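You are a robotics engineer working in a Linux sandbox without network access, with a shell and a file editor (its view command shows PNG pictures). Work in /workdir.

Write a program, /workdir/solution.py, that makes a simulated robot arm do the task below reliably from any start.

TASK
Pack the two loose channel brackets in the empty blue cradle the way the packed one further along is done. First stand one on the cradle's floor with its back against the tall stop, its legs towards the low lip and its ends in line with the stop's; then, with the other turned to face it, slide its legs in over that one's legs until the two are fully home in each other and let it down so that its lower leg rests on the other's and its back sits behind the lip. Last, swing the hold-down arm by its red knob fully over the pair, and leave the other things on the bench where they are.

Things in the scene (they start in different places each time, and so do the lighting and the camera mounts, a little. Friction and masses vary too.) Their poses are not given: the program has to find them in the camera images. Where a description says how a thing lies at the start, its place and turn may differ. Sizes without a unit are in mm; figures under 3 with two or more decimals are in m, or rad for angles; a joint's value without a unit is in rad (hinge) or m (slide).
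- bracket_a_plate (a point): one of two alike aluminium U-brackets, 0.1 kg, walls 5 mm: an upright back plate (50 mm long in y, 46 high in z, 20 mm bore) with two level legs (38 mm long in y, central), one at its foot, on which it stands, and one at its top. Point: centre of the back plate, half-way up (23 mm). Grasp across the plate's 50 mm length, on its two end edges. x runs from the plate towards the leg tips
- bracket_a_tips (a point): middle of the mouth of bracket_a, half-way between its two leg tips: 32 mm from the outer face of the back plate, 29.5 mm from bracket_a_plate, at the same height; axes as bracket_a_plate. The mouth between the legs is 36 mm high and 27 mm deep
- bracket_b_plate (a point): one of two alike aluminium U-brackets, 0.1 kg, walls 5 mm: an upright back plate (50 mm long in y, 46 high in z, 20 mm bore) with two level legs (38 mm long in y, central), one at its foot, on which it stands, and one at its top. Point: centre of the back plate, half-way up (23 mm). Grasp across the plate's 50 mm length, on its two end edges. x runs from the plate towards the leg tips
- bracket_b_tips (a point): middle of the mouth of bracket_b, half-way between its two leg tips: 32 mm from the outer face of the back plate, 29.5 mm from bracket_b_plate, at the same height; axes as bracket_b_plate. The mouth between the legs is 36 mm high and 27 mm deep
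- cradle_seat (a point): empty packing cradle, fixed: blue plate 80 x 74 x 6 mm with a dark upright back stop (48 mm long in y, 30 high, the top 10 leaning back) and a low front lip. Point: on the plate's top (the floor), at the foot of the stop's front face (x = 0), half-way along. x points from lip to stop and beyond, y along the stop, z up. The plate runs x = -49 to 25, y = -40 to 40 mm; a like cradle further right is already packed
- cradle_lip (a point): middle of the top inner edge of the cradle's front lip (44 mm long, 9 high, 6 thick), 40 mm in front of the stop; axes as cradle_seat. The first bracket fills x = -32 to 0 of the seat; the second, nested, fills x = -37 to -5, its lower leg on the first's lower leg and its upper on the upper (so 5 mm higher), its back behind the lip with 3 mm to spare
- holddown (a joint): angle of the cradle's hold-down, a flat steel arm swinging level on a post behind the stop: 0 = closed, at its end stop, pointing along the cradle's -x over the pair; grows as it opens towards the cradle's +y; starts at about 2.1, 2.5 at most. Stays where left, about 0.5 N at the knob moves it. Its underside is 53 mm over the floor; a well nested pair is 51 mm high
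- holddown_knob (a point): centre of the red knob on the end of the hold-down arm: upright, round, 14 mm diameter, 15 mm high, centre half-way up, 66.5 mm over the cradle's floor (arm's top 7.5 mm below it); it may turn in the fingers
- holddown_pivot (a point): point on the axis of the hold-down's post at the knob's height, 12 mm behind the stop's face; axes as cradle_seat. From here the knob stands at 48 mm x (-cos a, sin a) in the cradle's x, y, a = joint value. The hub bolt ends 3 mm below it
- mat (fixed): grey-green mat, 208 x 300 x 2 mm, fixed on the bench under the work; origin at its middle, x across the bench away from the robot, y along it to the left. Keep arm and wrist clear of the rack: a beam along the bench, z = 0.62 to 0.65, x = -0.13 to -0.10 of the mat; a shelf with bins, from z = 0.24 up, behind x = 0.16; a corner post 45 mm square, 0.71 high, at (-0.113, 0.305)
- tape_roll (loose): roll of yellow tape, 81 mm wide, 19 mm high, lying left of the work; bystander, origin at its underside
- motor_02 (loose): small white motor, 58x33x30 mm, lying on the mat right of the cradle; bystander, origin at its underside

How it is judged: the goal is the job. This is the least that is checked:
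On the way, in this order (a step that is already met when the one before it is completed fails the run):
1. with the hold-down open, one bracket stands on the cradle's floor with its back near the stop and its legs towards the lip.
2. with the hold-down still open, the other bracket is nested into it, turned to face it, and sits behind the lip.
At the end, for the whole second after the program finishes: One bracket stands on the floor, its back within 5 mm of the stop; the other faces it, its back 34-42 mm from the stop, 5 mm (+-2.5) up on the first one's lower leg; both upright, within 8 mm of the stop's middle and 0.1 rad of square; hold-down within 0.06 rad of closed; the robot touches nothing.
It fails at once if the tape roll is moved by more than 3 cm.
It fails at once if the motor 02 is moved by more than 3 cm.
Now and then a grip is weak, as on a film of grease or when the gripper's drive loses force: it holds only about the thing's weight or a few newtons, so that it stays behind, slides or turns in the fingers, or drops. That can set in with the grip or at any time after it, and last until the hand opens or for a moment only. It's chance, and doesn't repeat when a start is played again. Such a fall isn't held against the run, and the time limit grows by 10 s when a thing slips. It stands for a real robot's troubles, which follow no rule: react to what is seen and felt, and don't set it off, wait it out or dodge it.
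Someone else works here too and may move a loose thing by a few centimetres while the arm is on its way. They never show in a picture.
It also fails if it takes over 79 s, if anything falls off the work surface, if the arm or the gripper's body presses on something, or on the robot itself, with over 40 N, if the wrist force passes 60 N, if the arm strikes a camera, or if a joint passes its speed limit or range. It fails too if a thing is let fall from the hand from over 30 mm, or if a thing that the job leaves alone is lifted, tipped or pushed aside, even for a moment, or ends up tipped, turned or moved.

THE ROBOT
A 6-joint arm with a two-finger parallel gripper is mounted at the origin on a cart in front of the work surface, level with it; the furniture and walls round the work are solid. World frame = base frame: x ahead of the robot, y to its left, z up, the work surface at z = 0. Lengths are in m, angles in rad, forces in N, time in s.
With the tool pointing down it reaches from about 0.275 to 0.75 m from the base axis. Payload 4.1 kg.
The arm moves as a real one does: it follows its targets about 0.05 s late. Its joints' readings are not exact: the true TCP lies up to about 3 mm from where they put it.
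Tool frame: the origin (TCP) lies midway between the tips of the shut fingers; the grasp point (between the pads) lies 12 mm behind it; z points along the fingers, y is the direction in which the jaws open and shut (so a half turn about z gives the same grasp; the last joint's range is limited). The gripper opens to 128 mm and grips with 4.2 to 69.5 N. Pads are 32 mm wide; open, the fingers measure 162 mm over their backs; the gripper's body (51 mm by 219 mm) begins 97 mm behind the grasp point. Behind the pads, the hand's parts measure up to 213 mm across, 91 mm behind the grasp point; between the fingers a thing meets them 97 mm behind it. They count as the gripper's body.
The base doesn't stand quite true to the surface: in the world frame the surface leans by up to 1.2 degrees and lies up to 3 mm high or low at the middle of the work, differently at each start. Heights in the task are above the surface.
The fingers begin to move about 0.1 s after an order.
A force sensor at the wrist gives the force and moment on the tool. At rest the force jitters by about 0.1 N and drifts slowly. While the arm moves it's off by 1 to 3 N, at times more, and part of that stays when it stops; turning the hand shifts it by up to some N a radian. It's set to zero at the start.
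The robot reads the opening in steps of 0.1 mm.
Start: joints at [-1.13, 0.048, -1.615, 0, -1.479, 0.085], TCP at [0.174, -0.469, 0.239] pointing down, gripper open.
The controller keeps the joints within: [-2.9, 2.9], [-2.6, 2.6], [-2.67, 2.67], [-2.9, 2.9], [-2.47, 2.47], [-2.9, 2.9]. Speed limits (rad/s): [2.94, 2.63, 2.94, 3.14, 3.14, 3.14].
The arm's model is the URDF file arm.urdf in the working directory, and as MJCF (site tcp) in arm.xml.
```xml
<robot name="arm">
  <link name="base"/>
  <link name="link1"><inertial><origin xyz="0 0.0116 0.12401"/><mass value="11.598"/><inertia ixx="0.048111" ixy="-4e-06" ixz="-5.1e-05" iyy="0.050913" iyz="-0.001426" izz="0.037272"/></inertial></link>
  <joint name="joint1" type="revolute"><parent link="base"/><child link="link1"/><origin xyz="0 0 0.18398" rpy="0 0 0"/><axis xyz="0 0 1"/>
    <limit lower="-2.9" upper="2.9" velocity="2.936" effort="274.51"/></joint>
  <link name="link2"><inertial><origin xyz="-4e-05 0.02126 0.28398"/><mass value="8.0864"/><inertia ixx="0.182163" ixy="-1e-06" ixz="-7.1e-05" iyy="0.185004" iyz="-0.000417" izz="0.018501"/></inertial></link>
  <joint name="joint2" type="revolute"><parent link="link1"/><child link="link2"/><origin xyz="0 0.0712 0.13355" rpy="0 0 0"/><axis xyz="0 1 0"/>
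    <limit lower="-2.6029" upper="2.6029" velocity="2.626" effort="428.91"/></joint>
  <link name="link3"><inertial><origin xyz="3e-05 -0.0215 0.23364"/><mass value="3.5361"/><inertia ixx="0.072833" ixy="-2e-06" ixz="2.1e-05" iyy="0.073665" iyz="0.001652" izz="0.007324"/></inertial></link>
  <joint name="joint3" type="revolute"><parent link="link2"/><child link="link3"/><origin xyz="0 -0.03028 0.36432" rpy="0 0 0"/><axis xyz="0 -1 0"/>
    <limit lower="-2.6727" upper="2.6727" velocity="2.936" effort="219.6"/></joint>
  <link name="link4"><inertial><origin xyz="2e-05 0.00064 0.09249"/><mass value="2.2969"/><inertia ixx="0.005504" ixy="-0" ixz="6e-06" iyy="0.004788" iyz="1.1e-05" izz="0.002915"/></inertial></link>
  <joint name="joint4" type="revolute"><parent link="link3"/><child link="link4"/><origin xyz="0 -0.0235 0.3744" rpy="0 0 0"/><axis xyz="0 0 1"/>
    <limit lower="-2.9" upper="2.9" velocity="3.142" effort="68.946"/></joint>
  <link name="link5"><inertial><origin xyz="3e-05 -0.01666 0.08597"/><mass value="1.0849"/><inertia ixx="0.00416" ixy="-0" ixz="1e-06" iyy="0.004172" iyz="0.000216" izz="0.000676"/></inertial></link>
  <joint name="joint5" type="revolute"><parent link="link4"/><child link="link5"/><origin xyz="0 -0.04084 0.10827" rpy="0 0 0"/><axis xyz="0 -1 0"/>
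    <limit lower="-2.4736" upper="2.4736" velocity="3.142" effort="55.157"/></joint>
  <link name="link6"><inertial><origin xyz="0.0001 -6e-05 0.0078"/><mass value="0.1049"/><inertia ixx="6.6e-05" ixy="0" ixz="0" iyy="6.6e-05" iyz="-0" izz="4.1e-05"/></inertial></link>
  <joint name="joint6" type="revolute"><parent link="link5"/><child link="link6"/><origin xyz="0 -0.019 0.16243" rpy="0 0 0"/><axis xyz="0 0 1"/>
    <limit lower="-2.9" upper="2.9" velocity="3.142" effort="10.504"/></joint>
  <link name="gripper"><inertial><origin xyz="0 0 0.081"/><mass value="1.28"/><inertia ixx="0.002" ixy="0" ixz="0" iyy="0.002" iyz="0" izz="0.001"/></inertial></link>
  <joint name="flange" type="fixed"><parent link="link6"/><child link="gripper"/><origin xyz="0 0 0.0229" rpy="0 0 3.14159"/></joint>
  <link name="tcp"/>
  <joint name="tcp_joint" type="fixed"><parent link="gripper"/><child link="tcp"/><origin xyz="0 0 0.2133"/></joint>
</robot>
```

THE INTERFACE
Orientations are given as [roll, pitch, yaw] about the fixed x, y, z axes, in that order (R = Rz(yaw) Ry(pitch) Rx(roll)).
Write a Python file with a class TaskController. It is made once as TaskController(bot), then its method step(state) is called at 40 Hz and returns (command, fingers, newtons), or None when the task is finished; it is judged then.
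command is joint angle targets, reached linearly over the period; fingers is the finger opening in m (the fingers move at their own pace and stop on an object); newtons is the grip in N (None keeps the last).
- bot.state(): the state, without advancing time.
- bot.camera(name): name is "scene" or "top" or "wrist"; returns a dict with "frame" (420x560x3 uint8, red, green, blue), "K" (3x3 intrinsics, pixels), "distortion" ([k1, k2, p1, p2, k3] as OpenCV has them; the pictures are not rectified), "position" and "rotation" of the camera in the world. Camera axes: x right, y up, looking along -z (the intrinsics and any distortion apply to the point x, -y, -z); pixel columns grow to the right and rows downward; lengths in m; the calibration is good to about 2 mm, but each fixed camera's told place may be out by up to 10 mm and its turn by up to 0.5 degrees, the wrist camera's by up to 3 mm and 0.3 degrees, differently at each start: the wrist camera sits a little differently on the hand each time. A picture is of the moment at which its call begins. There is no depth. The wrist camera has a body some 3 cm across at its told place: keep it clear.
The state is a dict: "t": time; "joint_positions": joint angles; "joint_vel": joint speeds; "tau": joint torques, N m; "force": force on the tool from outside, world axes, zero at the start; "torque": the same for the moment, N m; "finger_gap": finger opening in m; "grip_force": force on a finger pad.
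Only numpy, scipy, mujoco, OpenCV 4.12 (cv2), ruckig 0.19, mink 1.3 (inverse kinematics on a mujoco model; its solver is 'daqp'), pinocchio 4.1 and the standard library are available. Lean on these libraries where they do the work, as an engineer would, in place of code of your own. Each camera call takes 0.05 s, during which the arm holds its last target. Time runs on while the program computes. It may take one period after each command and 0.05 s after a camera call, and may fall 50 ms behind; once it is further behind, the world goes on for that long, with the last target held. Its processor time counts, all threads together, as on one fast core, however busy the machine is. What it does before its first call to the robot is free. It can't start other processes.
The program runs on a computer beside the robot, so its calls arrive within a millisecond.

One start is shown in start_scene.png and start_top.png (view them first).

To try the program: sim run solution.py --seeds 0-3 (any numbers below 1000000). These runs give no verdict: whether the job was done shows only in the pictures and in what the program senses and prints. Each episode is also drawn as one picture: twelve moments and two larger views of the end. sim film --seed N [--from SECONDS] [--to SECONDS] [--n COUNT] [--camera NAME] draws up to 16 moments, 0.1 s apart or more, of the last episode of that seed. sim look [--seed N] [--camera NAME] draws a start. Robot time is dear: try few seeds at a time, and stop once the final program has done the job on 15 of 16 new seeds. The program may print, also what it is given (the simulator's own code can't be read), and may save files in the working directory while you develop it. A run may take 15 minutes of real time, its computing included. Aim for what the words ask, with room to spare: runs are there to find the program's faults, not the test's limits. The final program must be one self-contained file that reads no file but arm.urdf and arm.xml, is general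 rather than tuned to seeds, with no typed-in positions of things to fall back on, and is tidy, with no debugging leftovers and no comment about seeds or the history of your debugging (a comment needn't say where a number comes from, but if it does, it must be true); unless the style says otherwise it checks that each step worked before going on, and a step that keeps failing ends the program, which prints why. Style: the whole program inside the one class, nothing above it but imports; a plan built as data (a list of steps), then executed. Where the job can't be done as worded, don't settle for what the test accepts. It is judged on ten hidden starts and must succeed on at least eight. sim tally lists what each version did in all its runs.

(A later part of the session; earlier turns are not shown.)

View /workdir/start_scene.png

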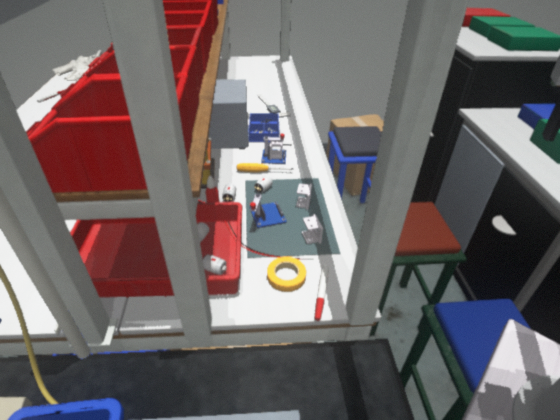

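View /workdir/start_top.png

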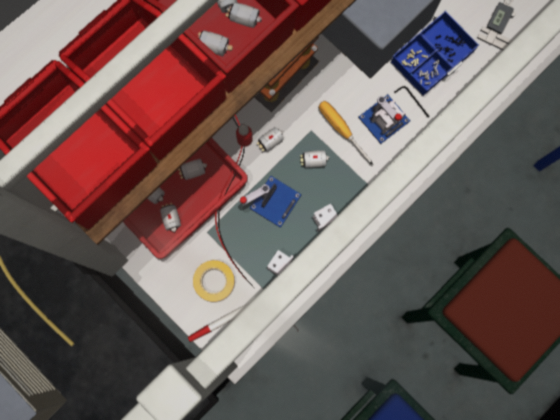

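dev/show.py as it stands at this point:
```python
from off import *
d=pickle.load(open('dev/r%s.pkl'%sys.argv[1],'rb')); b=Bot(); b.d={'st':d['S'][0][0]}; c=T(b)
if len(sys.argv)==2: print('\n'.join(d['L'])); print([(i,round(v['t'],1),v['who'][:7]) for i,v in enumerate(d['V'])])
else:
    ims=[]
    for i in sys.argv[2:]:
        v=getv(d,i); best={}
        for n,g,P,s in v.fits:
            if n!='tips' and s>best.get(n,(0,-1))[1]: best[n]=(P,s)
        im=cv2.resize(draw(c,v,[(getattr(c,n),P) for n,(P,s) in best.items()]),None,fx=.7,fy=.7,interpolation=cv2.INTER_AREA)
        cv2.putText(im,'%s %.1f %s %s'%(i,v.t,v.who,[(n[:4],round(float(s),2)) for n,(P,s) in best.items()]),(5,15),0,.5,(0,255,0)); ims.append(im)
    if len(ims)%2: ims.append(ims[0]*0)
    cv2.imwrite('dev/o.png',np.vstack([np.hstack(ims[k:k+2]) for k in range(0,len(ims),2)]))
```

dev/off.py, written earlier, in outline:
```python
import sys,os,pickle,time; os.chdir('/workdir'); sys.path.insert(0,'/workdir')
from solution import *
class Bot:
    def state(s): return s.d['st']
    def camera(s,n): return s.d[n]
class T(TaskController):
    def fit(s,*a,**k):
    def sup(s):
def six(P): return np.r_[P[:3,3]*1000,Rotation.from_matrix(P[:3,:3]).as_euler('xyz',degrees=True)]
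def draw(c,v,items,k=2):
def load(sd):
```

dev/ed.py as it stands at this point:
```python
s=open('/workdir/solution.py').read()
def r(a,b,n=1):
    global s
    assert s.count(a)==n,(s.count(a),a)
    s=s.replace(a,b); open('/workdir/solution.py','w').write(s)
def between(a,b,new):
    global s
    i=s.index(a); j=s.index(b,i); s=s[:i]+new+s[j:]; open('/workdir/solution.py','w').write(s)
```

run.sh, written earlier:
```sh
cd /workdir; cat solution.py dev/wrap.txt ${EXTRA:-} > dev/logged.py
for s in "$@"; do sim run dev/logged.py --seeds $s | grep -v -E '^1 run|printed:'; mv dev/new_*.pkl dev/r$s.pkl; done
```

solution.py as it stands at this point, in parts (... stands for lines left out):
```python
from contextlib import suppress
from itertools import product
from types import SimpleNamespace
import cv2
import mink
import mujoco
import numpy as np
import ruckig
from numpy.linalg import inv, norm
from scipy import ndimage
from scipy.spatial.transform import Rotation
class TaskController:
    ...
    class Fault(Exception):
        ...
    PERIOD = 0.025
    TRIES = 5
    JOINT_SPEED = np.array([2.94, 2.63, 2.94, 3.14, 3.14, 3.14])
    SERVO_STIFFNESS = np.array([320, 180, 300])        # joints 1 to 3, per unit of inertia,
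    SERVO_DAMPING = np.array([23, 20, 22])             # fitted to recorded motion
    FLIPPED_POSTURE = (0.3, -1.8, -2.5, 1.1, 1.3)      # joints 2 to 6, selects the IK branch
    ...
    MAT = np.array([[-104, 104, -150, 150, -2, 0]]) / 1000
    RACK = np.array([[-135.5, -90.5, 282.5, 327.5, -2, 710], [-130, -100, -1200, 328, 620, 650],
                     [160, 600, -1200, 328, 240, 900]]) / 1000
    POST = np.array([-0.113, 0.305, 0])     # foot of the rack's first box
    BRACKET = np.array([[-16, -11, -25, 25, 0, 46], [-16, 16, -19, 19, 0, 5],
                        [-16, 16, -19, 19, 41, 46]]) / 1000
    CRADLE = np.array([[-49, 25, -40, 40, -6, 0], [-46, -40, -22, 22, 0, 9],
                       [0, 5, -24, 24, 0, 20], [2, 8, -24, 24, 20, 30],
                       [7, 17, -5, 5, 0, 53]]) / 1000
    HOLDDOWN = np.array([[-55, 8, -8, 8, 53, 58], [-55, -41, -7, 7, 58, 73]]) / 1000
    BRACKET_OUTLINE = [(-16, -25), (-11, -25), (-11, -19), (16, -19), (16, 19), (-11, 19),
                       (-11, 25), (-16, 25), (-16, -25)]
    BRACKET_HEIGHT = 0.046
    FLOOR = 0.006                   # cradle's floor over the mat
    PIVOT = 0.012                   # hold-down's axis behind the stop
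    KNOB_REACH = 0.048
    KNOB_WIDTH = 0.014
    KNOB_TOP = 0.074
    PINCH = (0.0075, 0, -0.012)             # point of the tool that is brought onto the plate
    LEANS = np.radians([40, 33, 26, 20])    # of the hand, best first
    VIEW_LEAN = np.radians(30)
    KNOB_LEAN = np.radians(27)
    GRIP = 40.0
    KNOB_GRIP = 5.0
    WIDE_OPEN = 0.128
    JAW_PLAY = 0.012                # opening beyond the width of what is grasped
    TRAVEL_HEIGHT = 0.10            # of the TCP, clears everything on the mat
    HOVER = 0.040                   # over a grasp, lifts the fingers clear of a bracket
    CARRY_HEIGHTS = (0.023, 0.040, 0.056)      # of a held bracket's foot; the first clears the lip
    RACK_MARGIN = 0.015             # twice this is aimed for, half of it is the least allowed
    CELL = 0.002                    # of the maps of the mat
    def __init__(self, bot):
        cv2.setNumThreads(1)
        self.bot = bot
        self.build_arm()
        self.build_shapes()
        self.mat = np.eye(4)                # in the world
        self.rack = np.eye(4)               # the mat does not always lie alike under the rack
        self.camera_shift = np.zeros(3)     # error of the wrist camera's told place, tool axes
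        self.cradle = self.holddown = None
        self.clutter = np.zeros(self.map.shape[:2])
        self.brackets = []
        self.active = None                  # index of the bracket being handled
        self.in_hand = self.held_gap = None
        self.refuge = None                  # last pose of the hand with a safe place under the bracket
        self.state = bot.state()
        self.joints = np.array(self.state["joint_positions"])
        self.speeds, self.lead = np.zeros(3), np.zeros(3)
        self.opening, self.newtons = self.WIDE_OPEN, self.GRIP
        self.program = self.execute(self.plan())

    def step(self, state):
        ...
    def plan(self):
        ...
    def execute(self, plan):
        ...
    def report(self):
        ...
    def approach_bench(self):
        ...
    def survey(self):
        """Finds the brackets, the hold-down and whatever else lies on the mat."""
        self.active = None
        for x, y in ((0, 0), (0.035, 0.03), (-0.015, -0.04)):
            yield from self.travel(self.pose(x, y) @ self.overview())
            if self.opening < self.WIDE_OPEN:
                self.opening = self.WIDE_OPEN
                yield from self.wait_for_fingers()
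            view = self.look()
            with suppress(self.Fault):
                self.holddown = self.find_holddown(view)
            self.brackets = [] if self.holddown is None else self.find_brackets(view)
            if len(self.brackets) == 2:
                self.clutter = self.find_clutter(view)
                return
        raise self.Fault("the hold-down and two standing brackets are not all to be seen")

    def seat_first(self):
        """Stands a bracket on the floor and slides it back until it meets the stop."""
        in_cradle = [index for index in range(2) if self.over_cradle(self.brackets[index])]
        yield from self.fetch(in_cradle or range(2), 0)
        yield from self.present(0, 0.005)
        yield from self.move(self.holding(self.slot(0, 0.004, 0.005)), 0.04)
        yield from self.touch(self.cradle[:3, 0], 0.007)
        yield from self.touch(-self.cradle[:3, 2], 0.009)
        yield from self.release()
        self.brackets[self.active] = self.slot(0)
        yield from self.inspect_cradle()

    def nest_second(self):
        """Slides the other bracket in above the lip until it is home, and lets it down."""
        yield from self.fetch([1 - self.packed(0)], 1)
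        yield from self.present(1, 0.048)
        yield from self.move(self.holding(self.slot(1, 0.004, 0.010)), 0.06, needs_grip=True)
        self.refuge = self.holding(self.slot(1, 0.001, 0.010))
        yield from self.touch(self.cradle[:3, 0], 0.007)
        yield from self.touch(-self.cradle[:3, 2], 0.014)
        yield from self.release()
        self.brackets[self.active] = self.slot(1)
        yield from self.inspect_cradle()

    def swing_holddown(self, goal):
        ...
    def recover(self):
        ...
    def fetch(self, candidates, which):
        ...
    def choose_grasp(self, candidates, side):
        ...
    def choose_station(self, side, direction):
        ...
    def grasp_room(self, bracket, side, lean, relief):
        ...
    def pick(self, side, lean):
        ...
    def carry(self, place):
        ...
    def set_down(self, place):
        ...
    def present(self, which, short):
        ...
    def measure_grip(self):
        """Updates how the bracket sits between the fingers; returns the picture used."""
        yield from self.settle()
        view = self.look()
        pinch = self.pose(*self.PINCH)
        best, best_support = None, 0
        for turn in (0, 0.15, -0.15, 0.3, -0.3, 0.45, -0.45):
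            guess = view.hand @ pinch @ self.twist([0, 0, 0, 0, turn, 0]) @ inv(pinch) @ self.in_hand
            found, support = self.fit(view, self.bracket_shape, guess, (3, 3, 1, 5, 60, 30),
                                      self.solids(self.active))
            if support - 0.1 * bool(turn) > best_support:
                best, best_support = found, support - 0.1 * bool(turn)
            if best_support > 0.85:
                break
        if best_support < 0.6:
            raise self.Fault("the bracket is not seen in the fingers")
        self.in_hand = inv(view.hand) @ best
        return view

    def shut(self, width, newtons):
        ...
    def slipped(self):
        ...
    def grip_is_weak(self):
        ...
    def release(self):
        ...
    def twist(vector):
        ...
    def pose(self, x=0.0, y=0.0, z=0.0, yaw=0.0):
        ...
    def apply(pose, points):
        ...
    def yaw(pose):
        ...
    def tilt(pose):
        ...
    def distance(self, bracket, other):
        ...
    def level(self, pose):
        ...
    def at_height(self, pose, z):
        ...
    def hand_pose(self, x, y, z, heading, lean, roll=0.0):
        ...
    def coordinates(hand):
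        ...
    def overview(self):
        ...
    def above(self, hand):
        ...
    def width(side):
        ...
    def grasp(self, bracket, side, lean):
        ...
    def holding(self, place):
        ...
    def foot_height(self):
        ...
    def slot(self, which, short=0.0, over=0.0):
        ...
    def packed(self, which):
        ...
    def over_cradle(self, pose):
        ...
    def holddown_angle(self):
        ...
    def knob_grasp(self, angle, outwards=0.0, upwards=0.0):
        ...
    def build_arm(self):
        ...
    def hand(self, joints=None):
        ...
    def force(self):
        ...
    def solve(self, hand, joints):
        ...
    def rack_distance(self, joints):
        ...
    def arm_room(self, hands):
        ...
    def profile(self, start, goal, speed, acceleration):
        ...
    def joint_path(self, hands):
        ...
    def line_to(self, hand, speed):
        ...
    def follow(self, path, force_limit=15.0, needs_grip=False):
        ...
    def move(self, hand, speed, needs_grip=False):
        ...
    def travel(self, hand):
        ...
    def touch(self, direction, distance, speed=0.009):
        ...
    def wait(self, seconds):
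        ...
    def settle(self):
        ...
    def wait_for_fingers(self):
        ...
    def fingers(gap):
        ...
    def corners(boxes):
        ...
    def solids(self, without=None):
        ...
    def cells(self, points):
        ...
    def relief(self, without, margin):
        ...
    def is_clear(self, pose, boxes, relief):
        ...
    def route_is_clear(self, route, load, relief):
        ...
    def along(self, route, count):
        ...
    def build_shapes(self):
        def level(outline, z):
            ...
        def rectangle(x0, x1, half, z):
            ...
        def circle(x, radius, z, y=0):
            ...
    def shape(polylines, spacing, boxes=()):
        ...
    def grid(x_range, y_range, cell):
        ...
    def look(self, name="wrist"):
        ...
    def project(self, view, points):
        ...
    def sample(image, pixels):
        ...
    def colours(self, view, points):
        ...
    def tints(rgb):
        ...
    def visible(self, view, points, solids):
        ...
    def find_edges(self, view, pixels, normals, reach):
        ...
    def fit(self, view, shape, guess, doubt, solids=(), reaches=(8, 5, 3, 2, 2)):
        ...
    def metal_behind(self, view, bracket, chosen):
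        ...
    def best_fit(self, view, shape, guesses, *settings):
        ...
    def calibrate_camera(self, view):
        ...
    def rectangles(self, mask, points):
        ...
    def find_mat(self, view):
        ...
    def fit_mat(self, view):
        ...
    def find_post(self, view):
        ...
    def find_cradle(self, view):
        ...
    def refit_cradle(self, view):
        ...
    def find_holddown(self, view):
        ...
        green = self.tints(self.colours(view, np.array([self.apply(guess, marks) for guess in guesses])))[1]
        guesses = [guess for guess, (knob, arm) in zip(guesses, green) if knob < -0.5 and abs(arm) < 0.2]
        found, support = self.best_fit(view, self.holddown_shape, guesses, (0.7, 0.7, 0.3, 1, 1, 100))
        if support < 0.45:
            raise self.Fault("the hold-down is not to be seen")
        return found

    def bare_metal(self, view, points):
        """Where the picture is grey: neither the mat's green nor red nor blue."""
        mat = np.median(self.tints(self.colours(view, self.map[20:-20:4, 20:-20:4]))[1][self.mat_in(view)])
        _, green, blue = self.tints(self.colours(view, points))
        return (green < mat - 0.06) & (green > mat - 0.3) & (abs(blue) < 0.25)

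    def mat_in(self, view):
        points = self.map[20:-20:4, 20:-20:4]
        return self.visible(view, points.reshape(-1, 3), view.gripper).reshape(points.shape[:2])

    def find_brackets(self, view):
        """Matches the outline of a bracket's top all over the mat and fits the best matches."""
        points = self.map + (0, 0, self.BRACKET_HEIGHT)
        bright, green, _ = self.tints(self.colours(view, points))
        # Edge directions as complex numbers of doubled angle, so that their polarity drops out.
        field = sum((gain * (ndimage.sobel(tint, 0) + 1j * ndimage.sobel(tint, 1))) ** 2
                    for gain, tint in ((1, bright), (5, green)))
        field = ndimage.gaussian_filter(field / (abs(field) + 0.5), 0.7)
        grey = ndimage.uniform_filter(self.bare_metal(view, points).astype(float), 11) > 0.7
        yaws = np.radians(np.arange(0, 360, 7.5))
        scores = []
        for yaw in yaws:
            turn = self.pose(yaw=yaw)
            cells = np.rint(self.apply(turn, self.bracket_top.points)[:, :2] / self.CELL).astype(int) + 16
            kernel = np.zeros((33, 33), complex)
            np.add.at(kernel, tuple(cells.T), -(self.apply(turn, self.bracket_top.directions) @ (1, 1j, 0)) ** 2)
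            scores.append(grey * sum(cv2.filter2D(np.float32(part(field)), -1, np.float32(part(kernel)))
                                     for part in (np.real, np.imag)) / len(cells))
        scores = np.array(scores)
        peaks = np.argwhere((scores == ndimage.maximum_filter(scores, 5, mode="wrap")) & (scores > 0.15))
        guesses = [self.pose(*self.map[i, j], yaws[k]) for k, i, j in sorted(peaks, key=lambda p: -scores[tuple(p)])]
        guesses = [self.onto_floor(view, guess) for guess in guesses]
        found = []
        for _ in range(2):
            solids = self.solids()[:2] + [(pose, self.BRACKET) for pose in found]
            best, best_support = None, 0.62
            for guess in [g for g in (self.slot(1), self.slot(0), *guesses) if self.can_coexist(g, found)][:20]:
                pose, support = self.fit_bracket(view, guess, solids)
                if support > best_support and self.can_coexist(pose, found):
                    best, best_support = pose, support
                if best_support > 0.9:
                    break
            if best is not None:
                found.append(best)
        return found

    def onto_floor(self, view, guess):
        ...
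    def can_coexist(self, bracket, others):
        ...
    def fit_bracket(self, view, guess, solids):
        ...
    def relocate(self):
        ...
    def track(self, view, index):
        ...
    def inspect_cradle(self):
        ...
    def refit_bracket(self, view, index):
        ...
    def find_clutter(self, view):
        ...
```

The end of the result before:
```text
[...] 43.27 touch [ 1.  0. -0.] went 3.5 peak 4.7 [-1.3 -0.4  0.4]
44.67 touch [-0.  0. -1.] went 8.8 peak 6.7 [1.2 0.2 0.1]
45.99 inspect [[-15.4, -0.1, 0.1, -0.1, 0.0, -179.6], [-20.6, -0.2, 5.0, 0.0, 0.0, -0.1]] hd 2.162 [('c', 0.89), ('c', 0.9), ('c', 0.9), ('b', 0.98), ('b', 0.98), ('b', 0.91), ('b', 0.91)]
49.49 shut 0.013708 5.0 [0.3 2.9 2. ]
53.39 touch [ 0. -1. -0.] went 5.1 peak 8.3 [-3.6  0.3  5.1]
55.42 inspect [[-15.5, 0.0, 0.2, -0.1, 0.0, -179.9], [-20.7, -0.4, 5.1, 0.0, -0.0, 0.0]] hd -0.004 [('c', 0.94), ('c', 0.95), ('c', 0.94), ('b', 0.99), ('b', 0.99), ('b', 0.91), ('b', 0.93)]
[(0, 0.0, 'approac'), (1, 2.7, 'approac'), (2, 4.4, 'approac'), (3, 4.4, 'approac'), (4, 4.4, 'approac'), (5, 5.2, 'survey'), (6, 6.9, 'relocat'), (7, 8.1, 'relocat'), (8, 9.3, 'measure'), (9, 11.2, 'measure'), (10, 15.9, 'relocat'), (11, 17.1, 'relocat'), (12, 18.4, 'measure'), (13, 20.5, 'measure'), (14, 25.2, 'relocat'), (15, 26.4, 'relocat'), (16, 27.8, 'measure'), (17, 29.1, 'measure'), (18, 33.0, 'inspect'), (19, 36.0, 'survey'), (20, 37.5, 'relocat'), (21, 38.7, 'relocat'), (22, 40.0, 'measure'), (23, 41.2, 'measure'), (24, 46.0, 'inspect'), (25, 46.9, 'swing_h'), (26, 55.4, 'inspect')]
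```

```bash
cd /workdir && python dev/show.py 315 17 18 && cd dev && python - <<'E'
from off import *
d,c=load(315); v=getv(d,18,c)
for n,g,P,s in v.fits:
    if n[0]!='h': print(n,six(inv(c.cradle)@P),round(s,2))
P=v.fits[-2][2]; top=c.apply(P,c.bracket_face)
print(np.median(c.tints(c.colours(v,c.map[20:-20:4,20:-20:4]))[1][c.mat_in(v)]))
np.set_printoptions(precision=2);print(c.tints(c.colours(v,top[None]))[1:], c.visible(v,top,v.gripper).mean())
E
```

```text
cradle_shape [-0. -0.  0.  0. -0.  0.] 0.89
cradle_shape [-0.  -0.1  0.   0.  -0.   0. ] 0.87
cradle_shape [-0. -0. -0.  0. -0.  0.] 0.89
bracket_shape [-16.    0.1   0.   -0.   -0.  180. ] 0.96
bracket_shape [ -16.2    0.2    0.8   -0.1    0.  -180. ] 0.97
0.029227495
(array([[0.01, 0.01, 0.  , 0.  , 0.01, 0.  , 0.01, 0.01, 0.01, 0.  , 0.  , 0.  , 0.01, 0.01, 0.  , 0.  , 0.  , 0.01, 0.01, 0.01, 0.01, 0.  , 0.  , 0.01, 0.  , 0.  , 0.01, 0.01, 0.01, 0.01, 0.01,
        0.01, 0.01, 0.01, 0.  , 0.  , 0.01, 0.01, 0.01, 0.01, 0.01, 0.  , 0.01, 0.  , 0.  , 0.  , 0.01, 0.  , 0.  , 0.  , 0.  ]], dtype=float32), array([[0.01, 0.01, 0.01, 0.01, 0.01, 0.01, 0.01, 0.01, 0.01, 0.01, 0.01, 0.01, 0.01, 0.01, 0.01, 0.01, 0.01, 0.01, 0.01, 0.01, 0.01, 0.01, 0.01, 0.01, 0.01, 0.01, 0.01, 0.01, 0.01, 0.01, 0.01,
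        0.01, 0.01, 0.01, 0.01, 0.01, 0.01, 0.01, 0.01, 0.01, 0.01, 0.01, 0.01, 0.01, 0.01, 0.01, 0.01, 0.01, 0.01, 0.01, 0.01]], dtype=float32)) 0.8235294117647058
```

View /workdir/dev/o.png

```bash
cd /workdir/dev && cat > l7.py <<'E'
from off import *
np.set_printoptions(precision=2)
for sd in (315,206,100,101,102,103,104,105,200):
  d,c=load(sd); out=[]
  for i in range(5,len(d['V'])):
    v=getv(d,i,c); g=c.tints(c.colours(v,c.map[20:-20:4,20:-20:4]))[1][c.mat_in(v)]
    out.append(np.median(g))
  print(sd,np.array(out))
d,c=load(315); v=getv(d,18,c); p=c.project(v,c.map[20:-20:4,20:-20:4])[c.mat_in(v)]
im=cv2.resize(v.rgb.astype('u1')[...,::-1],None,fx=2,fy=2)
for u in p: cv2.circle(im,tuple((u*2).astype(int)),2,(255,0,255),-1)
cv2.imwrite('dev/o2.png',im)
E
python l7.py
```

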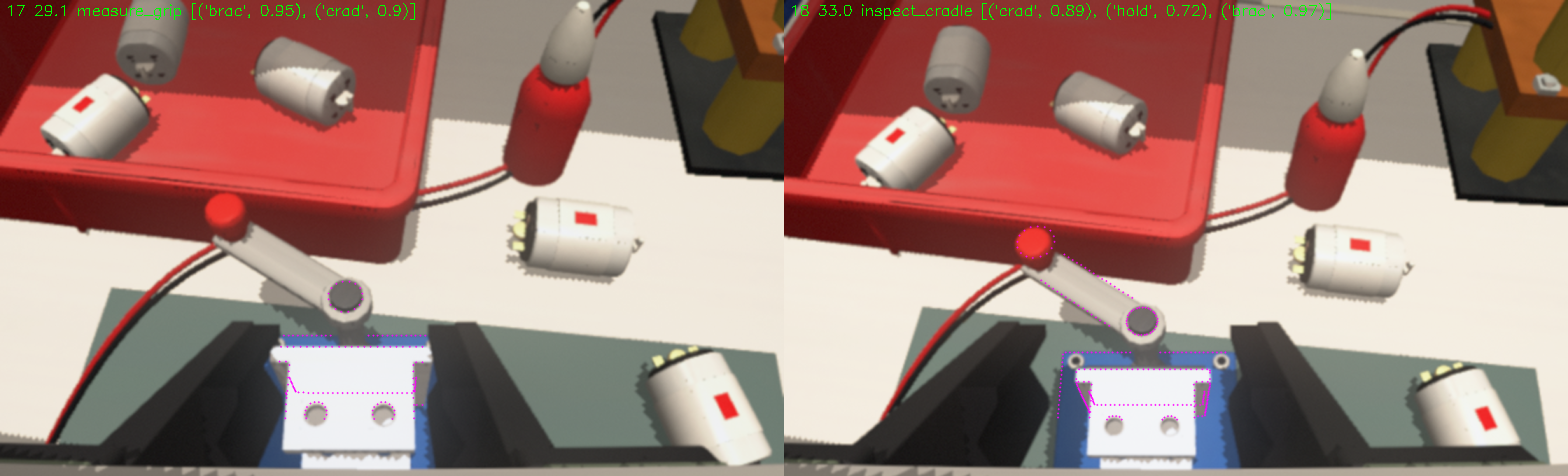

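```text
315 [0.09 0.1  0.1  0.1  0.09 0.1  0.11 0.1  0.1  0.1  0.11 0.11 0.1  0.03 0.09 0.1  0.1  0.1  0.1  0.09 0.09 0.1 ]
206 [0.11 0.12 0.12 0.12 0.09 0.12 0.12 0.12 0.09 0.12 0.12 0.12 0.12 0.12 0.09 0.1  0.1  0.12 0.11 0.11 0.11]
100 [0.12 0.12 0.13 0.12 0.11 0.12 0.12 0.12 0.12 0.12 0.12 0.12 0.1  0.1  0.12 0.12 0.12 0.12 0.1  0.12 0.12]
101 [0.15 0.15 0.16 0.15 0.15 0.15 0.15 0.15 0.15 0.15 0.16 0.15 0.15 0.15 0.15 0.15 0.15 0.15 0.15 0.15 0.15]
102 [0.13 0.13 0.14 0.13 0.13 0.14 0.14 0.14 0.13 0.14 0.14 0.13 0.13 0.13 0.14 0.13 0.13 0.13 0.13 0.13]
103 [0.15 0.16 0.17 0.16 0.17 0.16 0.17 0.16 0.16 0.15 0.15 0.16 0.16 0.17 0.16 0.15 0.16]
104 [0.13 0.15 0.15 0.15 0.14 0.15 0.15 0.15 0.14 0.15 0.15 0.15 0.12 0.12 0.14 0.14 0.14 0.15 0.13 0.13 0.14]
105 [0.14 0.15 0.15 0.15 0.15 0.15 0.15 0.15 0.15 0.15 0.15 0.15 0.15 0.15 0.15 0.15 0.15 0.14 0.14 0.15 0.14 0.15 0.15 0.14 0.15]
200 [0.13 0.14 0.14 0.14 0.14 0.14 0.14 0.14 0.13 0.14 0.14 0.14 0.13 0.13 0.13 0.13 0.13 0.13 0.13 0.13 0.13 0.13 0.13 0.13 0.13 0.13 0.13]
```

```bash
cd /workdir/dev && python - <<'E'
from ed import *
between('    def bare_metal(','    def find_brackets(','''    def bare_metal(self, view, points):
        """Where the picture is glaring white or grey: neither the mat's green nor red nor blue."""
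        rgb = self.colours(view, points)
        _, green, blue = self.tints(rgb)
        grey = (green < self.mat_tint - 0.06) & (green > self.mat_tint - 0.3) & (abs(blue) < 0.25)
        return grey | (rgb.min(-1) > 215)

''')
r('''            view = self.look()
            with suppress(self.Fault):
                self.holddown = self.find_holddown(view)
''','''            view = self.look()
            self.mat_tint = np.median(self.tints(self.colours(view, self.map[20:-20, 20:-20]))[1])
            with suppress(self.Fault):
                self.holddown = self.find_holddown(view)
''')
r('''        self.cradle = self.holddown = None
''','''        self.mat_tint = self.cradle = self.holddown = None
''')
E
cd ..; grep -n "def bare_metal" -A10 solution.py; grep -n mat_in solution.py
cd dev; sed -i "s/known=dict(mat=s.mat,/known=dict(mat_tint=s.mat_tint,mat=s.mat,/" wrap.txt
cat > l7.py <<'E'
from off import *
np.set_printoptions(precision=2)
for sd in (315,206,100,101,102,103,104,105,200,305,312):
  d,c=load(sd); v=getv(d,5,c); c.mat_tint=np.median(c.tints(c.colours(v,c.map[20:-20,20:-20]))[1]); c.holddown=c.find_holddown(v); n=len(c.find_brackets(v)); out=[];hd=[]
  for i in range(6,len(d['V'])):
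    v=getv(d,i,c)
    if v.who=='relocate': out.append(c.fit_bracket(v,c.brackets[c.active],c.solids(c.active))[1])
    if v.who=='inspect_cradle': out+=[c.fit_bracket(v,b,c.solids(k))[1] for k,b in enumerate(c.brackets) if c.over_cradle(b)]
    h=[f[3] for f in v.fits if f[0][0]=='h']
    if h: hd.append(max(h))
  print(sd,round(float(c.mat_tint),3),n,np.array(out),np.array(hd))
E
python l7.py; for i in 1 2 3 4; do OPENBLAS_NUM_THREADS=1 python mc.py $i > mc$i.txt 2>&1 & done; wait; cat mc?.txt
```

```text
990:    def bare_metal(self, view, points):
991-        """Where the picture is glaring white or grey: neither the mat's green nor red nor blue."""
992-        rgb = self.colours(view, points)
993-        _, green, blue = self.tints(rgb)
994-        grey = (green < self.mat_tint - 0.06) & (green > self.mat_tint - 0.3) & (abs(blue) < 0.25)
995-        return grey | (rgb.min(-1) > 215)
996-
997-    def find_brackets(self, view):
998-        """Matches the outline of a bracket's top all over the mat and fits the best matches."""
999-        points = self.map + (0, 0, self.BRACKET_HEIGHT)
1000-        bright, green, _ = self.tints(self.colours(view, points))
315 0.091 2 [0.99 1.   0.96 0.95 0.95 0.95 0.96 0.99 0.99 0.98 0.91 0.86 0.  ] [0.72 0.74 0.57 0.8  0.77]
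206 0.108 2 [1.   1.   0.96 0.93 0.99 0.94 0.98 1.   1.   0.95 0.93 0.84 0.  ] [0.66 0.56 0.64 0.68]
100 0.115 2 [0.95 0.97 0.96 0.95 0.94 0.95 0.99 0.86 0.87 0.93 0.94 0.85 0.  ] [0.6  0.6  0.65 0.71]
101 0.152 2 [0.97 0.97 0.93 0.96 0.94 0.94 0.94 0.99 0.98 0.92 0.98 0.   0.87] [0.81 0.65 0.74 0.67]
102 0.131 2 [0.92 0.92 0.89 0.95 0.93 0.95 0.97 0.99 0.98 0.97 0.95 0.83 0.91 0.  ] [0.6  0.54 0.61 0.73]
103 0.151 2 [0.95 0.95 0.96 0.96 0.95 0.94 0.91 0.97 0.89 0.65 0.  ] [0.59 0.64 0.64 0.68]
104 0.129 2 [0.96 0.92 0.92 0.93 0.94 0.96 0.96 0.98 0.95 0.98 0.91 0.75 0.  ] [0.67 0.59 0.59 0.75]
105 0.14 2 [0.81 0.8  0.94 0.94 0.96 0.97 0.96 0.96 0.97 0.96 0.82 0.79 0.98 0.88 0.84 0.  ] [0.67 0.72 0.67 0.74]
200 0.133 2 [0.99 0.98 0.94 0.95 0.96 0.93 0.97 0.94 0.95 0.94 0.9  0.97 0.93 1.   0.99 0.99 0.91 0.86 0.  ] [0.67 0.6  0.72 0.71]
305 0.139 2 [1.   0.98] []
312 0.131 2 [0.97 0.99] []
5 [array([-25.3,  -1.1, -19.8]), array([-31.4,  80.8,  22.4])] [66.8 38.1 10.2] 0.8 s, seat the first bracket: no grasp is clear of the rack and the other things
min rack mm [17.5 22.6 22.8 23.4 24.3 25.8 27.5 29. ]
min rack mm [16.6 17.  17.2 18.3 19.3 19.8 20.1 20.7]
31 [array([-33.8, -41.4, -31.8]), array([-30.6, 142. , -10.4])] [64.8  6.8 -9.7] 17.3 s, nest the second bracket: no grasp is clear of the rack and the other things
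min rack mm [16.1 16.5 20.1 22.  23.5 24.2 25.5 26.5]
min rack mm [15.2 16.  16.7 22.  22.2 22.7 23.5 24. ]
```

```bash
cd /workdir && cat > dev/x.txt <<'E'
    first=True
    def pick(s,side,lean):
        if s.first: lean=.9
        r=yield from _Base.pick(s,side,lean); s.first=s.first and not r; return r
E
EXTRA=dev/x.txt bash dev/run.sh 305 312; for s in 305 312; do python dev/show.py $s | head -10; done; cd dev; python - <<'E'
from off import *
for sd in (305,312):
    d,c=load(sd); c.mat=d['mat']; l=[x for x in d['L'] if 'survey' in x][0]
    rk=eval(l[l.rindex('['):]); c.rack=c.pose(rk[0]/1e3,rk[1]/1e3)
    D=[c.rack_distance(np.array(s[0]['joint_positions'])) for s in d['S']]; i=np.argmin(D); print(sd,D[i]*1000,d['S'][i][0]['t'],max(s[1][3] for s in d['S'][200:]))
E
```

```text
seed 305: ran (54.61 s, 1.53 s of it while the program computed)
  peaks (forces smoothed over 0.04 s; joint_speed as a share of its limit): {'wrist_N': 9.11, 'joint_speed': 0.59}
    4.3 s, go to the bench: done
    5.2 s, find the brackets: done
    33.5 s, seat the first bracket: done
    43.4 s, nest the second bracket: done
    52.9 s, close the hold-down: done
    packed: backs -0.2 and 37.3 mm from the stop, -0.3 and -0.3 mm off its middle, hold-down at -0.001 rad
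seed 305 drawn, picture: /workdir/pics/film_72_305.png
seed 312: ran (54.98 s, 1.4 s of it while the program computed)
  peaks (forces smoothed over 0.04 s; joint_speed as a share of its limit): {'wrist_N': 9.42, 'joint_speed': 0.6}
    4.3 s, go to the bench: done
    5.2 s, find the brackets: done
    33.7 s, seat the first bracket: done
    43.9 s, nest the second bracket: done
    53.3 s, close the hold-down: done
    packed: backs -0.6 and 36.5 mm from the stop, 0.1 and -0.5 mm off its middle, hold-down at 0.009 rad
seed 312 drawn, picture: /workdir/pics/film_73_312.png
5.21 survey [[-42.0, -64.0, -0.0, 0.0, -0.0, -13.9], [-46.1, 97.9, 0.0, 0.0, -0.0, -24.3]] 2.12 post [0.378 0.031 0.002] [21.6, 3.1, 0.0, 0.0, 0.0, 0.0]
7.00 reloc [-0.5, 0.3, 0.0, -0.0, 0.0, -0.1] 1.0
8.20 reloc [0.0, 0.1, 0.0, 0.0, -0.0, -0.1] 0.97
8.55 shut 0.049468 40.0 [0.  1.2 5.6]
9.47 grip [0.2, -0.4, 0.1, 0.0, -0.2, 0.2] 1.0
10.90 grip [-0.0, -0.0, 0.0, 0.0, -0.0, -0.0] 0.99
12.60 touch [ 0  0 -1] went 3.4 peak 6.1 [0.4 0.5 2.2]
15.62 reloc [6.0, 1.2, -2.4, -0.1, -10.8, 0.8] 0.2
16.44 reloc [-0.0, -0.0, 0.0, 0.0, -0.0, -0.1] 0.97
17.64 reloc [-0.1, 0.1, 0.0, 0.0, 0.0, -0.0] 0.96
5.24 survey [[-37.5, -51.8, 0.0, -0.1, 0.0, -12.8], [-29.0, 110.3, 0.0, 0.0, 0.1, -11.6]] 2.03 post [0.38  0.032 0.002] [11.5, 11.1, 0.0, 0.0, 0.0, 0.0]
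7.19 reloc [-0.8, 0.5, 0.0, 0.1, -0.0, 0.0] 0.97
8.39 reloc [-0.1, 0.1, 0.0, 0.0, 0.0, -0.0] 0.97
8.74 shut 0.049468 40.0 [-2.   0.5  4.8]
9.67 grip [0.1, -0.5, 0.3, -0.0, -0.1, 0.3] 1.0
11.12 grip [-0.2, -0.0, 0.1, -0.0, 0.1, -0.0] 1.0
12.79 touch [ 0  0 -1] went 3.2 peak 7.0 [-0.3  0.1  1.9]
15.82 reloc [3.6, 1.5, -3.2, -0.1, -11.2, 0.5] 0.98
16.39 reloc [-0.1, -0.1, -0.0, 0.0, -0.0, -0.1] 0.96
17.59 reloc [-0.1, -0.2, 0.0, 0.0, -0.0, -0.1] 0.96
305 32.01203236019105 34.9667 -1.5231217289126096
312 37.341782333124996 32.2667 -1.4955019200571489
```

```bash
cd /workdir && sim run solution.py --seeds 400-407 | grep -v -E 'printed|: done'
```

```text
seed 400: ran (49.98 s, 0.96 s of it while the program computed)
  peaks (forces smoothed over 0.04 s; joint_speed as a share of its limit): {'wrist_N': 13.66, 'joint_speed': 0.66}
    28.3 s, nest the second bracket: the grip has gone weak
    packed: backs -0.8 and 36.4 mm from the stop, -0.4 and -0.4 mm off its middle, hold-down at 0.005 rad
seed 401: ran (53.55 s, 0.75 s of it while the program computed)
  peaks (forces smoothed over 0.04 s; joint_speed as a share of its limit): {'wrist_N': 10.26, 'joint_speed': 0.6}
    packed: backs -0.7 and 36.5 mm from the stop, 0.2 and -0.0 mm off its middle, hold-down at -0.001 rad
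seed 402: ran (61.81 s, 1.18 s of it while the program computed)
  peaks (forces smoothed over 0.04 s; joint_speed as a share of its limit): {'wrist_N': 9.33, 'joint_speed': 0.6}
    49.9 s, close the hold-down: the grip has slipped
    packed: backs -0.7 and 36.3 mm from the stop, 0.1 and -0.5 mm off its middle, hold-down at 0.018 rad
seed 403: ran (50.13 s, 0.92 s of it while the program computed)
  peaks (forces smoothed over 0.04 s; joint_speed as a share of its limit): {'wrist_N': 10.32, 'joint_speed': 0.7}
    19.1 s, seat the first bracket: the grip has gone weak
    packed: backs -0.8 and 36.4 mm from the stop, -0.5 and -0.6 mm off its middle, hold-down at -0.005 rad
seed 404: ran (56.31 s, 3.21 s of it while the program computed)
  peaks (forces smoothed over 0.04 s; joint_speed as a share of its limit): {'wrist_N': 9.75, 'joint_speed': 0.6}
    packed: backs -0.5 and 36.7 mm from the stop, -0.6 and -0.5 mm off its middle, hold-down at 0.002 rad
seed 405: ran (44.93 s, 0.78 s of it while the program computed)
  peaks (forces smoothed over 0.04 s; joint_speed as a share of its limit): {'wrist_N': 8.87, 'joint_speed': 0.65}
    packed: backs -0.5 and 36.8 mm from the stop, -0.1 and -0.7 mm off its middle, hold-down at -0.002 rad
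seed 406: ran (49.55 s, 1.02 s of it while the program computed)
  peaks (forces smoothed over 0.04 s; joint_speed as a share of its limit): {'wrist_N': 9.65, 'joint_speed': 0.69}
    9.3 s, seat the first bracket: the grip has gone weak
    packed: backs -0.5 and 36.7 mm from the stop, -0.3 and -0.5 mm off its middle, hold-down at -0.006 rad
seed 407: ran (54.16 s, 0.91 s of it while the program computed)
  peaks (forces smoothed over 0.04 s; joint_speed as a share of its limit): {'wrist_N': 10.05, 'joint_speed': 0.59}
    packed: backs -0.7 and 36.5 mm from the stop, -0.6 and -0.5 mm off its middle, hold-down at 0.000 rad
seed 400 drawn, picture: /workdir/pics/film_81_400.png
seed 401 drawn, picture: /workdir/pics/film_81_401.png
seed 402 drawn, picture: /workdir/pics/film_81_402.png
seed 403 drawn, picture: /workdir/pics/film_81_403.png
seed 404 drawn, picture: /workdir/pics/film_81_404.png
seed 405 drawn, picture: /workdir/pics/film_81_405.png
seed 406 drawn, picture: /workdir/pics/film_81_406.png
seed 407 drawn, picture: /workdir/pics/film_81_407.png
8 run
```

```bash
cd /workdir && sim run solution.py --seeds 408-415 | grep -v -E 'printed|: done'; sim tally | tail -4
```

View /workdir/pics/film_81_402.png

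```text
seed 408: ran (56.69 s, 1.02 s of it while the program computed)
  peaks (forces smoothed over 0.04 s; joint_speed as a share of its limit): {'wrist_N': 11.2, 'joint_speed': 0.6}
    32.9 s, seat the first bracket: the hold-down is not to be seen
    packed: backs -0.6 and 36.6 mm from the stop, -0.2 and -0.1 mm off its middle, hold-down at 0.005 rad
seed 409: ran (52.86 s, 0.68 s of it while the program computed)
  peaks (forces smoothed over 0.04 s; joint_speed as a share of its limit): {'wrist_N': 9.49, 'joint_speed': 0.6}
    packed: backs -0.5 and 36.6 mm from the stop, -0.3 and -0.5 mm off its middle, hold-down at 0.004 rad
seed 410: ran (54.03 s, 1.26 s of it while the program computed)
  peaks (forces smoothed over 0.04 s; joint_speed as a share of its limit): {'wrist_N': 12.54, 'joint_speed': 0.6}
    packed: backs -0.3 and 37.1 mm from the stop, -0.5 and -0.4 mm off its middle, hold-down at -0.002 rad
seed 411: ran (53.64 s, 0.89 s of it while the program computed)
  peaks (forces smoothed over 0.04 s; joint_speed as a share of its limit): {'wrist_N': 8.89, 'joint_speed': 0.6}
    packed: backs -0.5 and 36.8 mm from the stop, -0.2 and -0.6 mm off its middle, hold-down at 0.007 rad
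seed 412: ran (53.9 s, 0.75 s of it while the program computed)
  peaks (forces smoothed over 0.04 s; joint_speed as a share of its limit): {'wrist_N': 12.23, 'joint_speed': 0.6}
    packed: backs -0.4 and 37.0 mm from the stop, -0.3 and -0.2 mm off its middle, hold-down at -0.001 rad
seed 413: ran (53.95 s, 1.0 s of it while the program computed)
  peaks (forces smoothed over 0.04 s; joint_speed as a share of its limit): {'wrist_N': 14.85, 'joint_speed': 0.6}
    packed: backs -0.3 and 37.1 mm from the stop, -0.4 and -0.3 mm off its middle, hold-down at 0.010 rad
seed 414: ran (45.91 s, 0.88 s of it while the program computed)
  peaks (forces smoothed over 0.04 s; joint_speed as a share of its limit): {'wrist_N': 10.29, 'joint_speed': 0.69}
    packed: backs -0.7 and 36.7 mm from the stop, -0.1 and -0.7 mm off its middle, hold-down at 0.005 rad
seed 415: ran (53.34 s, 0.72 s of it while the program computed)
  peaks (forces smoothed over 0.04 s; joint_speed as a share of its limit): {'wrist_N': 12.13, 'joint_speed': 0.6}
    packed: backs -0.3 and 36.8 mm from the stop, -0.0 and -0.6 mm off its middle, hold-down at 0.006 rad
seed 408 drawn, picture: /workdir/pics/film_89_408.png
seed 409 drawn, picture: /workdir/pics/film_89_409.png
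seed 410 drawn, picture: /workdir/pics/film_89_410.png
seed 411 drawn, picture: /workdir/pics/film_89_411.png
seed 412 drawn, picture: /workdir/pics/film_89_412.png
seed 413 drawn, picture: /workdir/pics/film_89_413.png
seed 414 drawn, picture: /workdir/pics/film_89_414.png
seed 415 drawn, picture: /workdir/pics/film_89_415.png
8 run
version 20, dev/logged.py: 2 runs, on seeds 305,312; peak wrist force 6 N, highest fall 0 mm, largest shift of a thing to be left alone 0 mm
version 21, dev/logged.py: 1 runs, on seeds 315; peak wrist force 11 N, highest fall 0 mm, largest shift of a thing to be left alone 0 mm
version 22, dev/logged.py: 2 runs, on seeds 305,312; peak wrist force 9 N, highest fall 2 mm, largest shift of a thing to be left alone 0 mm
version 23, solution.py as it stands: 16 runs, on seeds 400-415; peak wrist force 15 N, highest fall 0 mm, largest shift of a thing to be left alone 0 mm
```

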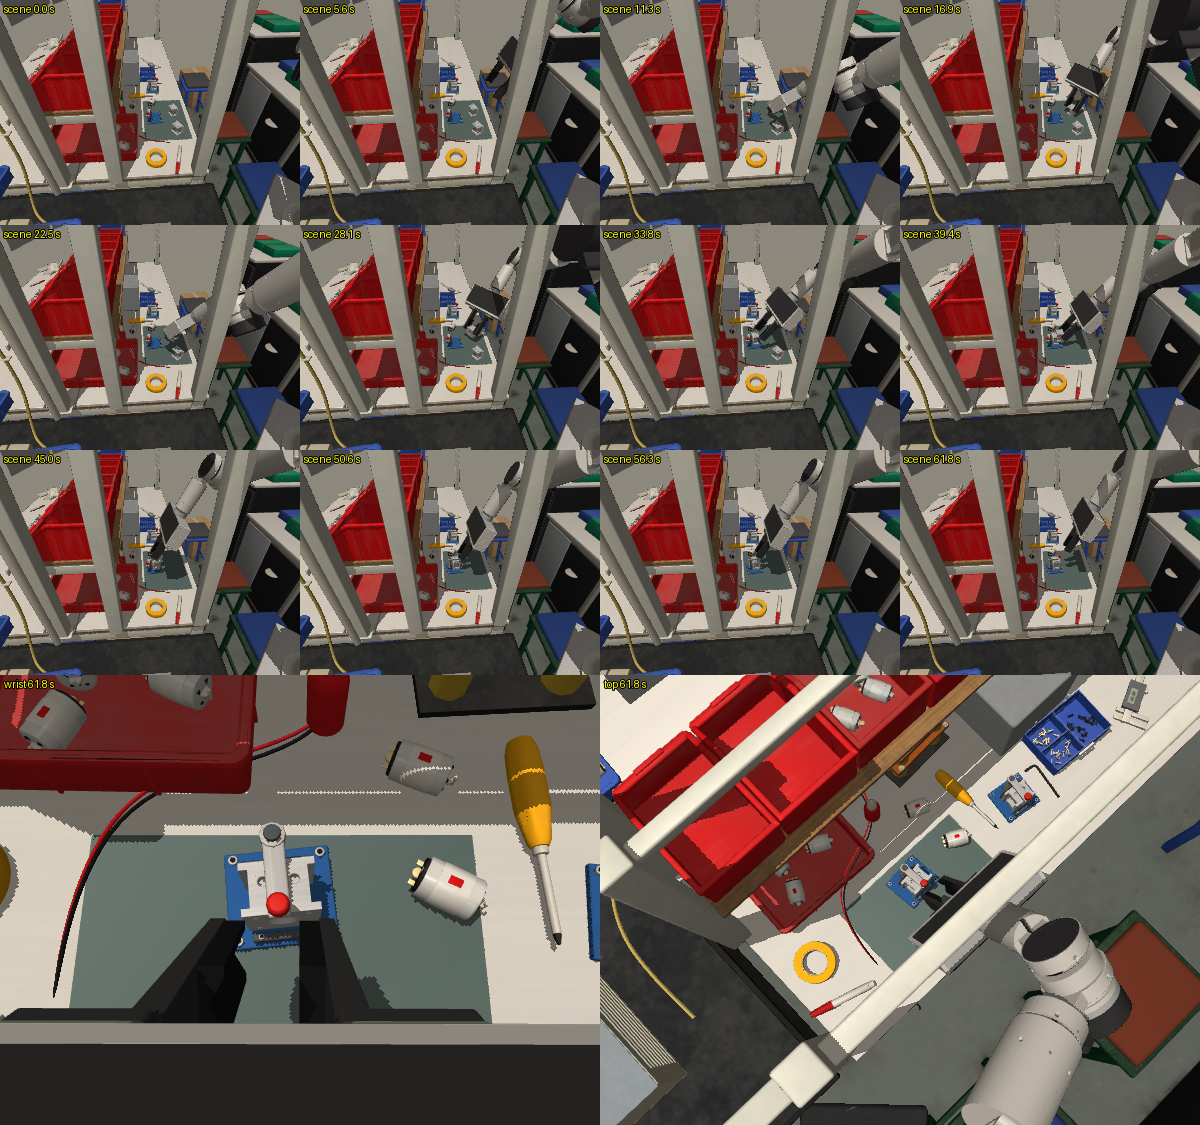

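```bash
cd /workdir && python - <<'E'
import cv2,glob,numpy as np
ims=[]
for s in range(400,416):
    im=cv2.imread(glob.glob('pics/film_8?_%d.png'%s)[0])[770:1020,130:430]; im=cv2.resize(im,None,fx=1.4,fy=1.4,interpolation=cv2.INTER_CUBIC)
    cv2.putText(im,str(s),(5,20),0,.7,(0,255,255),2); ims.append(im)
cv2.imwrite('dev/o.png',np.vstack([np.hstack(ims[k:k+4]) for k in range(0,16,4)]))
import ast;t=ast.parse(open('solution.py').read());print([type(n).__name__ for n in t.body])
E
grep -n -i -E 'seed|debug|todo|open\(|pickle' solution.py; wc -l solution.py; sim tally | head -14
```

```text
['ImportFrom', 'ImportFrom', 'ImportFrom', 'Import', 'Import', 'Import', 'Import', 'Import', 'ImportFrom', 'ImportFrom', 'ImportFrom', 'ClassDef']
1105 solution.py
versions 1-11: 28 runs
version 12, dev/logged.py: 1 runs, on seeds 2; peak wrist force 6 N, highest fall 0 mm, largest shift of a thing to be left alone 0 mm
version 13, dev/logged.py: 4 runs, on seeds 7-8,10-11; peak wrist force 11 N, highest fall 0 mm, largest shift of a thing to be left alone 0 mm
version 14, dev/logged.py: 6 runs, on seeds 100-105; peak wrist force 11 N, highest fall 0 mm, largest shift of a thing to be left alone 0 mm
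version 15, solution.py: 8 runs, on seeds 200-207; peak wrist force 14 N, highest fall 0 mm, largest shift of a thing to be left alone 0 mm
version 16, dev/logged.py: 1 runs, on seeds 200; peak wrist force 3 N, highest fall 0 mm, largest shift of a thing to be left alone 0 mm
version 17, dev/logged.py: 1 runs, on seeds 1; peak wrist force 1 N, highest fall 0 mm, largest shift of a thing to be left alone 0 mm
version 18, dev/logged.py: 3 runs, on seeds 100,200,206; peak wrist force 15 N, highest fall 0 mm, largest shift of a thing to be left alone 0 mm
version 19, solution.py: 16 runs, on seeds 300-315; peak wrist force 12 N, highest fall 0 mm, largest shift of a thing to be left alone 0 mm
version 20, dev/logged.py: 2 runs, on seeds 305,312; peak wrist force 6 N, highest fall 0 mm, largest shift of a thing to be left alone 0 mm
version 21, dev/logged.py: 1 runs, on seeds 315; peak wrist force 11 N, highest fall 0 mm, largest shift of a thing to be left alone 0 mm
version 22, dev/logged.py: 2 runs, on seeds 305,312; peak wrist force 9 N, highest fall 2 mm, largest shift of a thing to be left alone 0 mm
version 23, solution.py as it stands: 16 runs, on seeds 400-415; peak wrist force 15 N, highest fall 0 mm, largest shift of a thing to be left alone 0 mm
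```

View /workdir/dev/o.png

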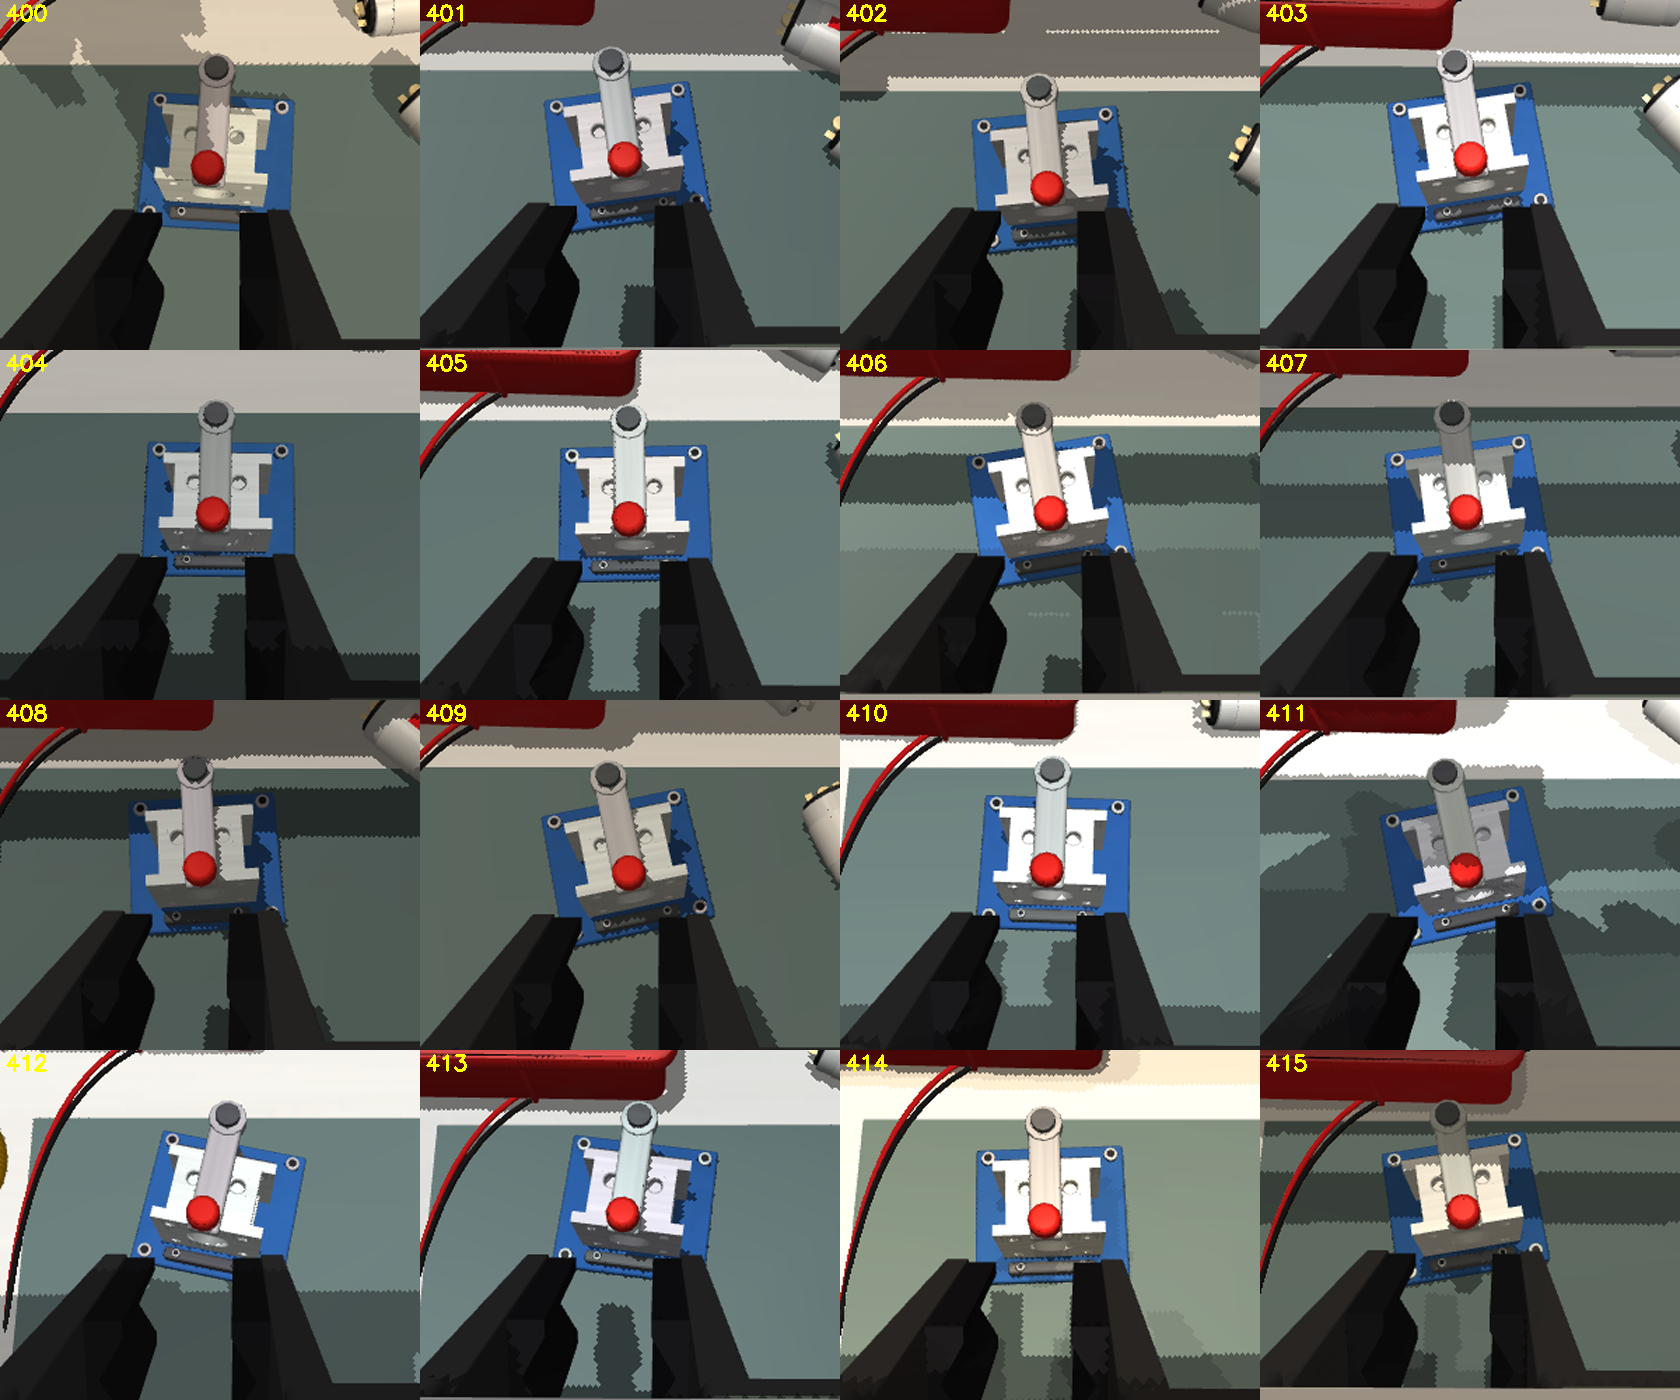

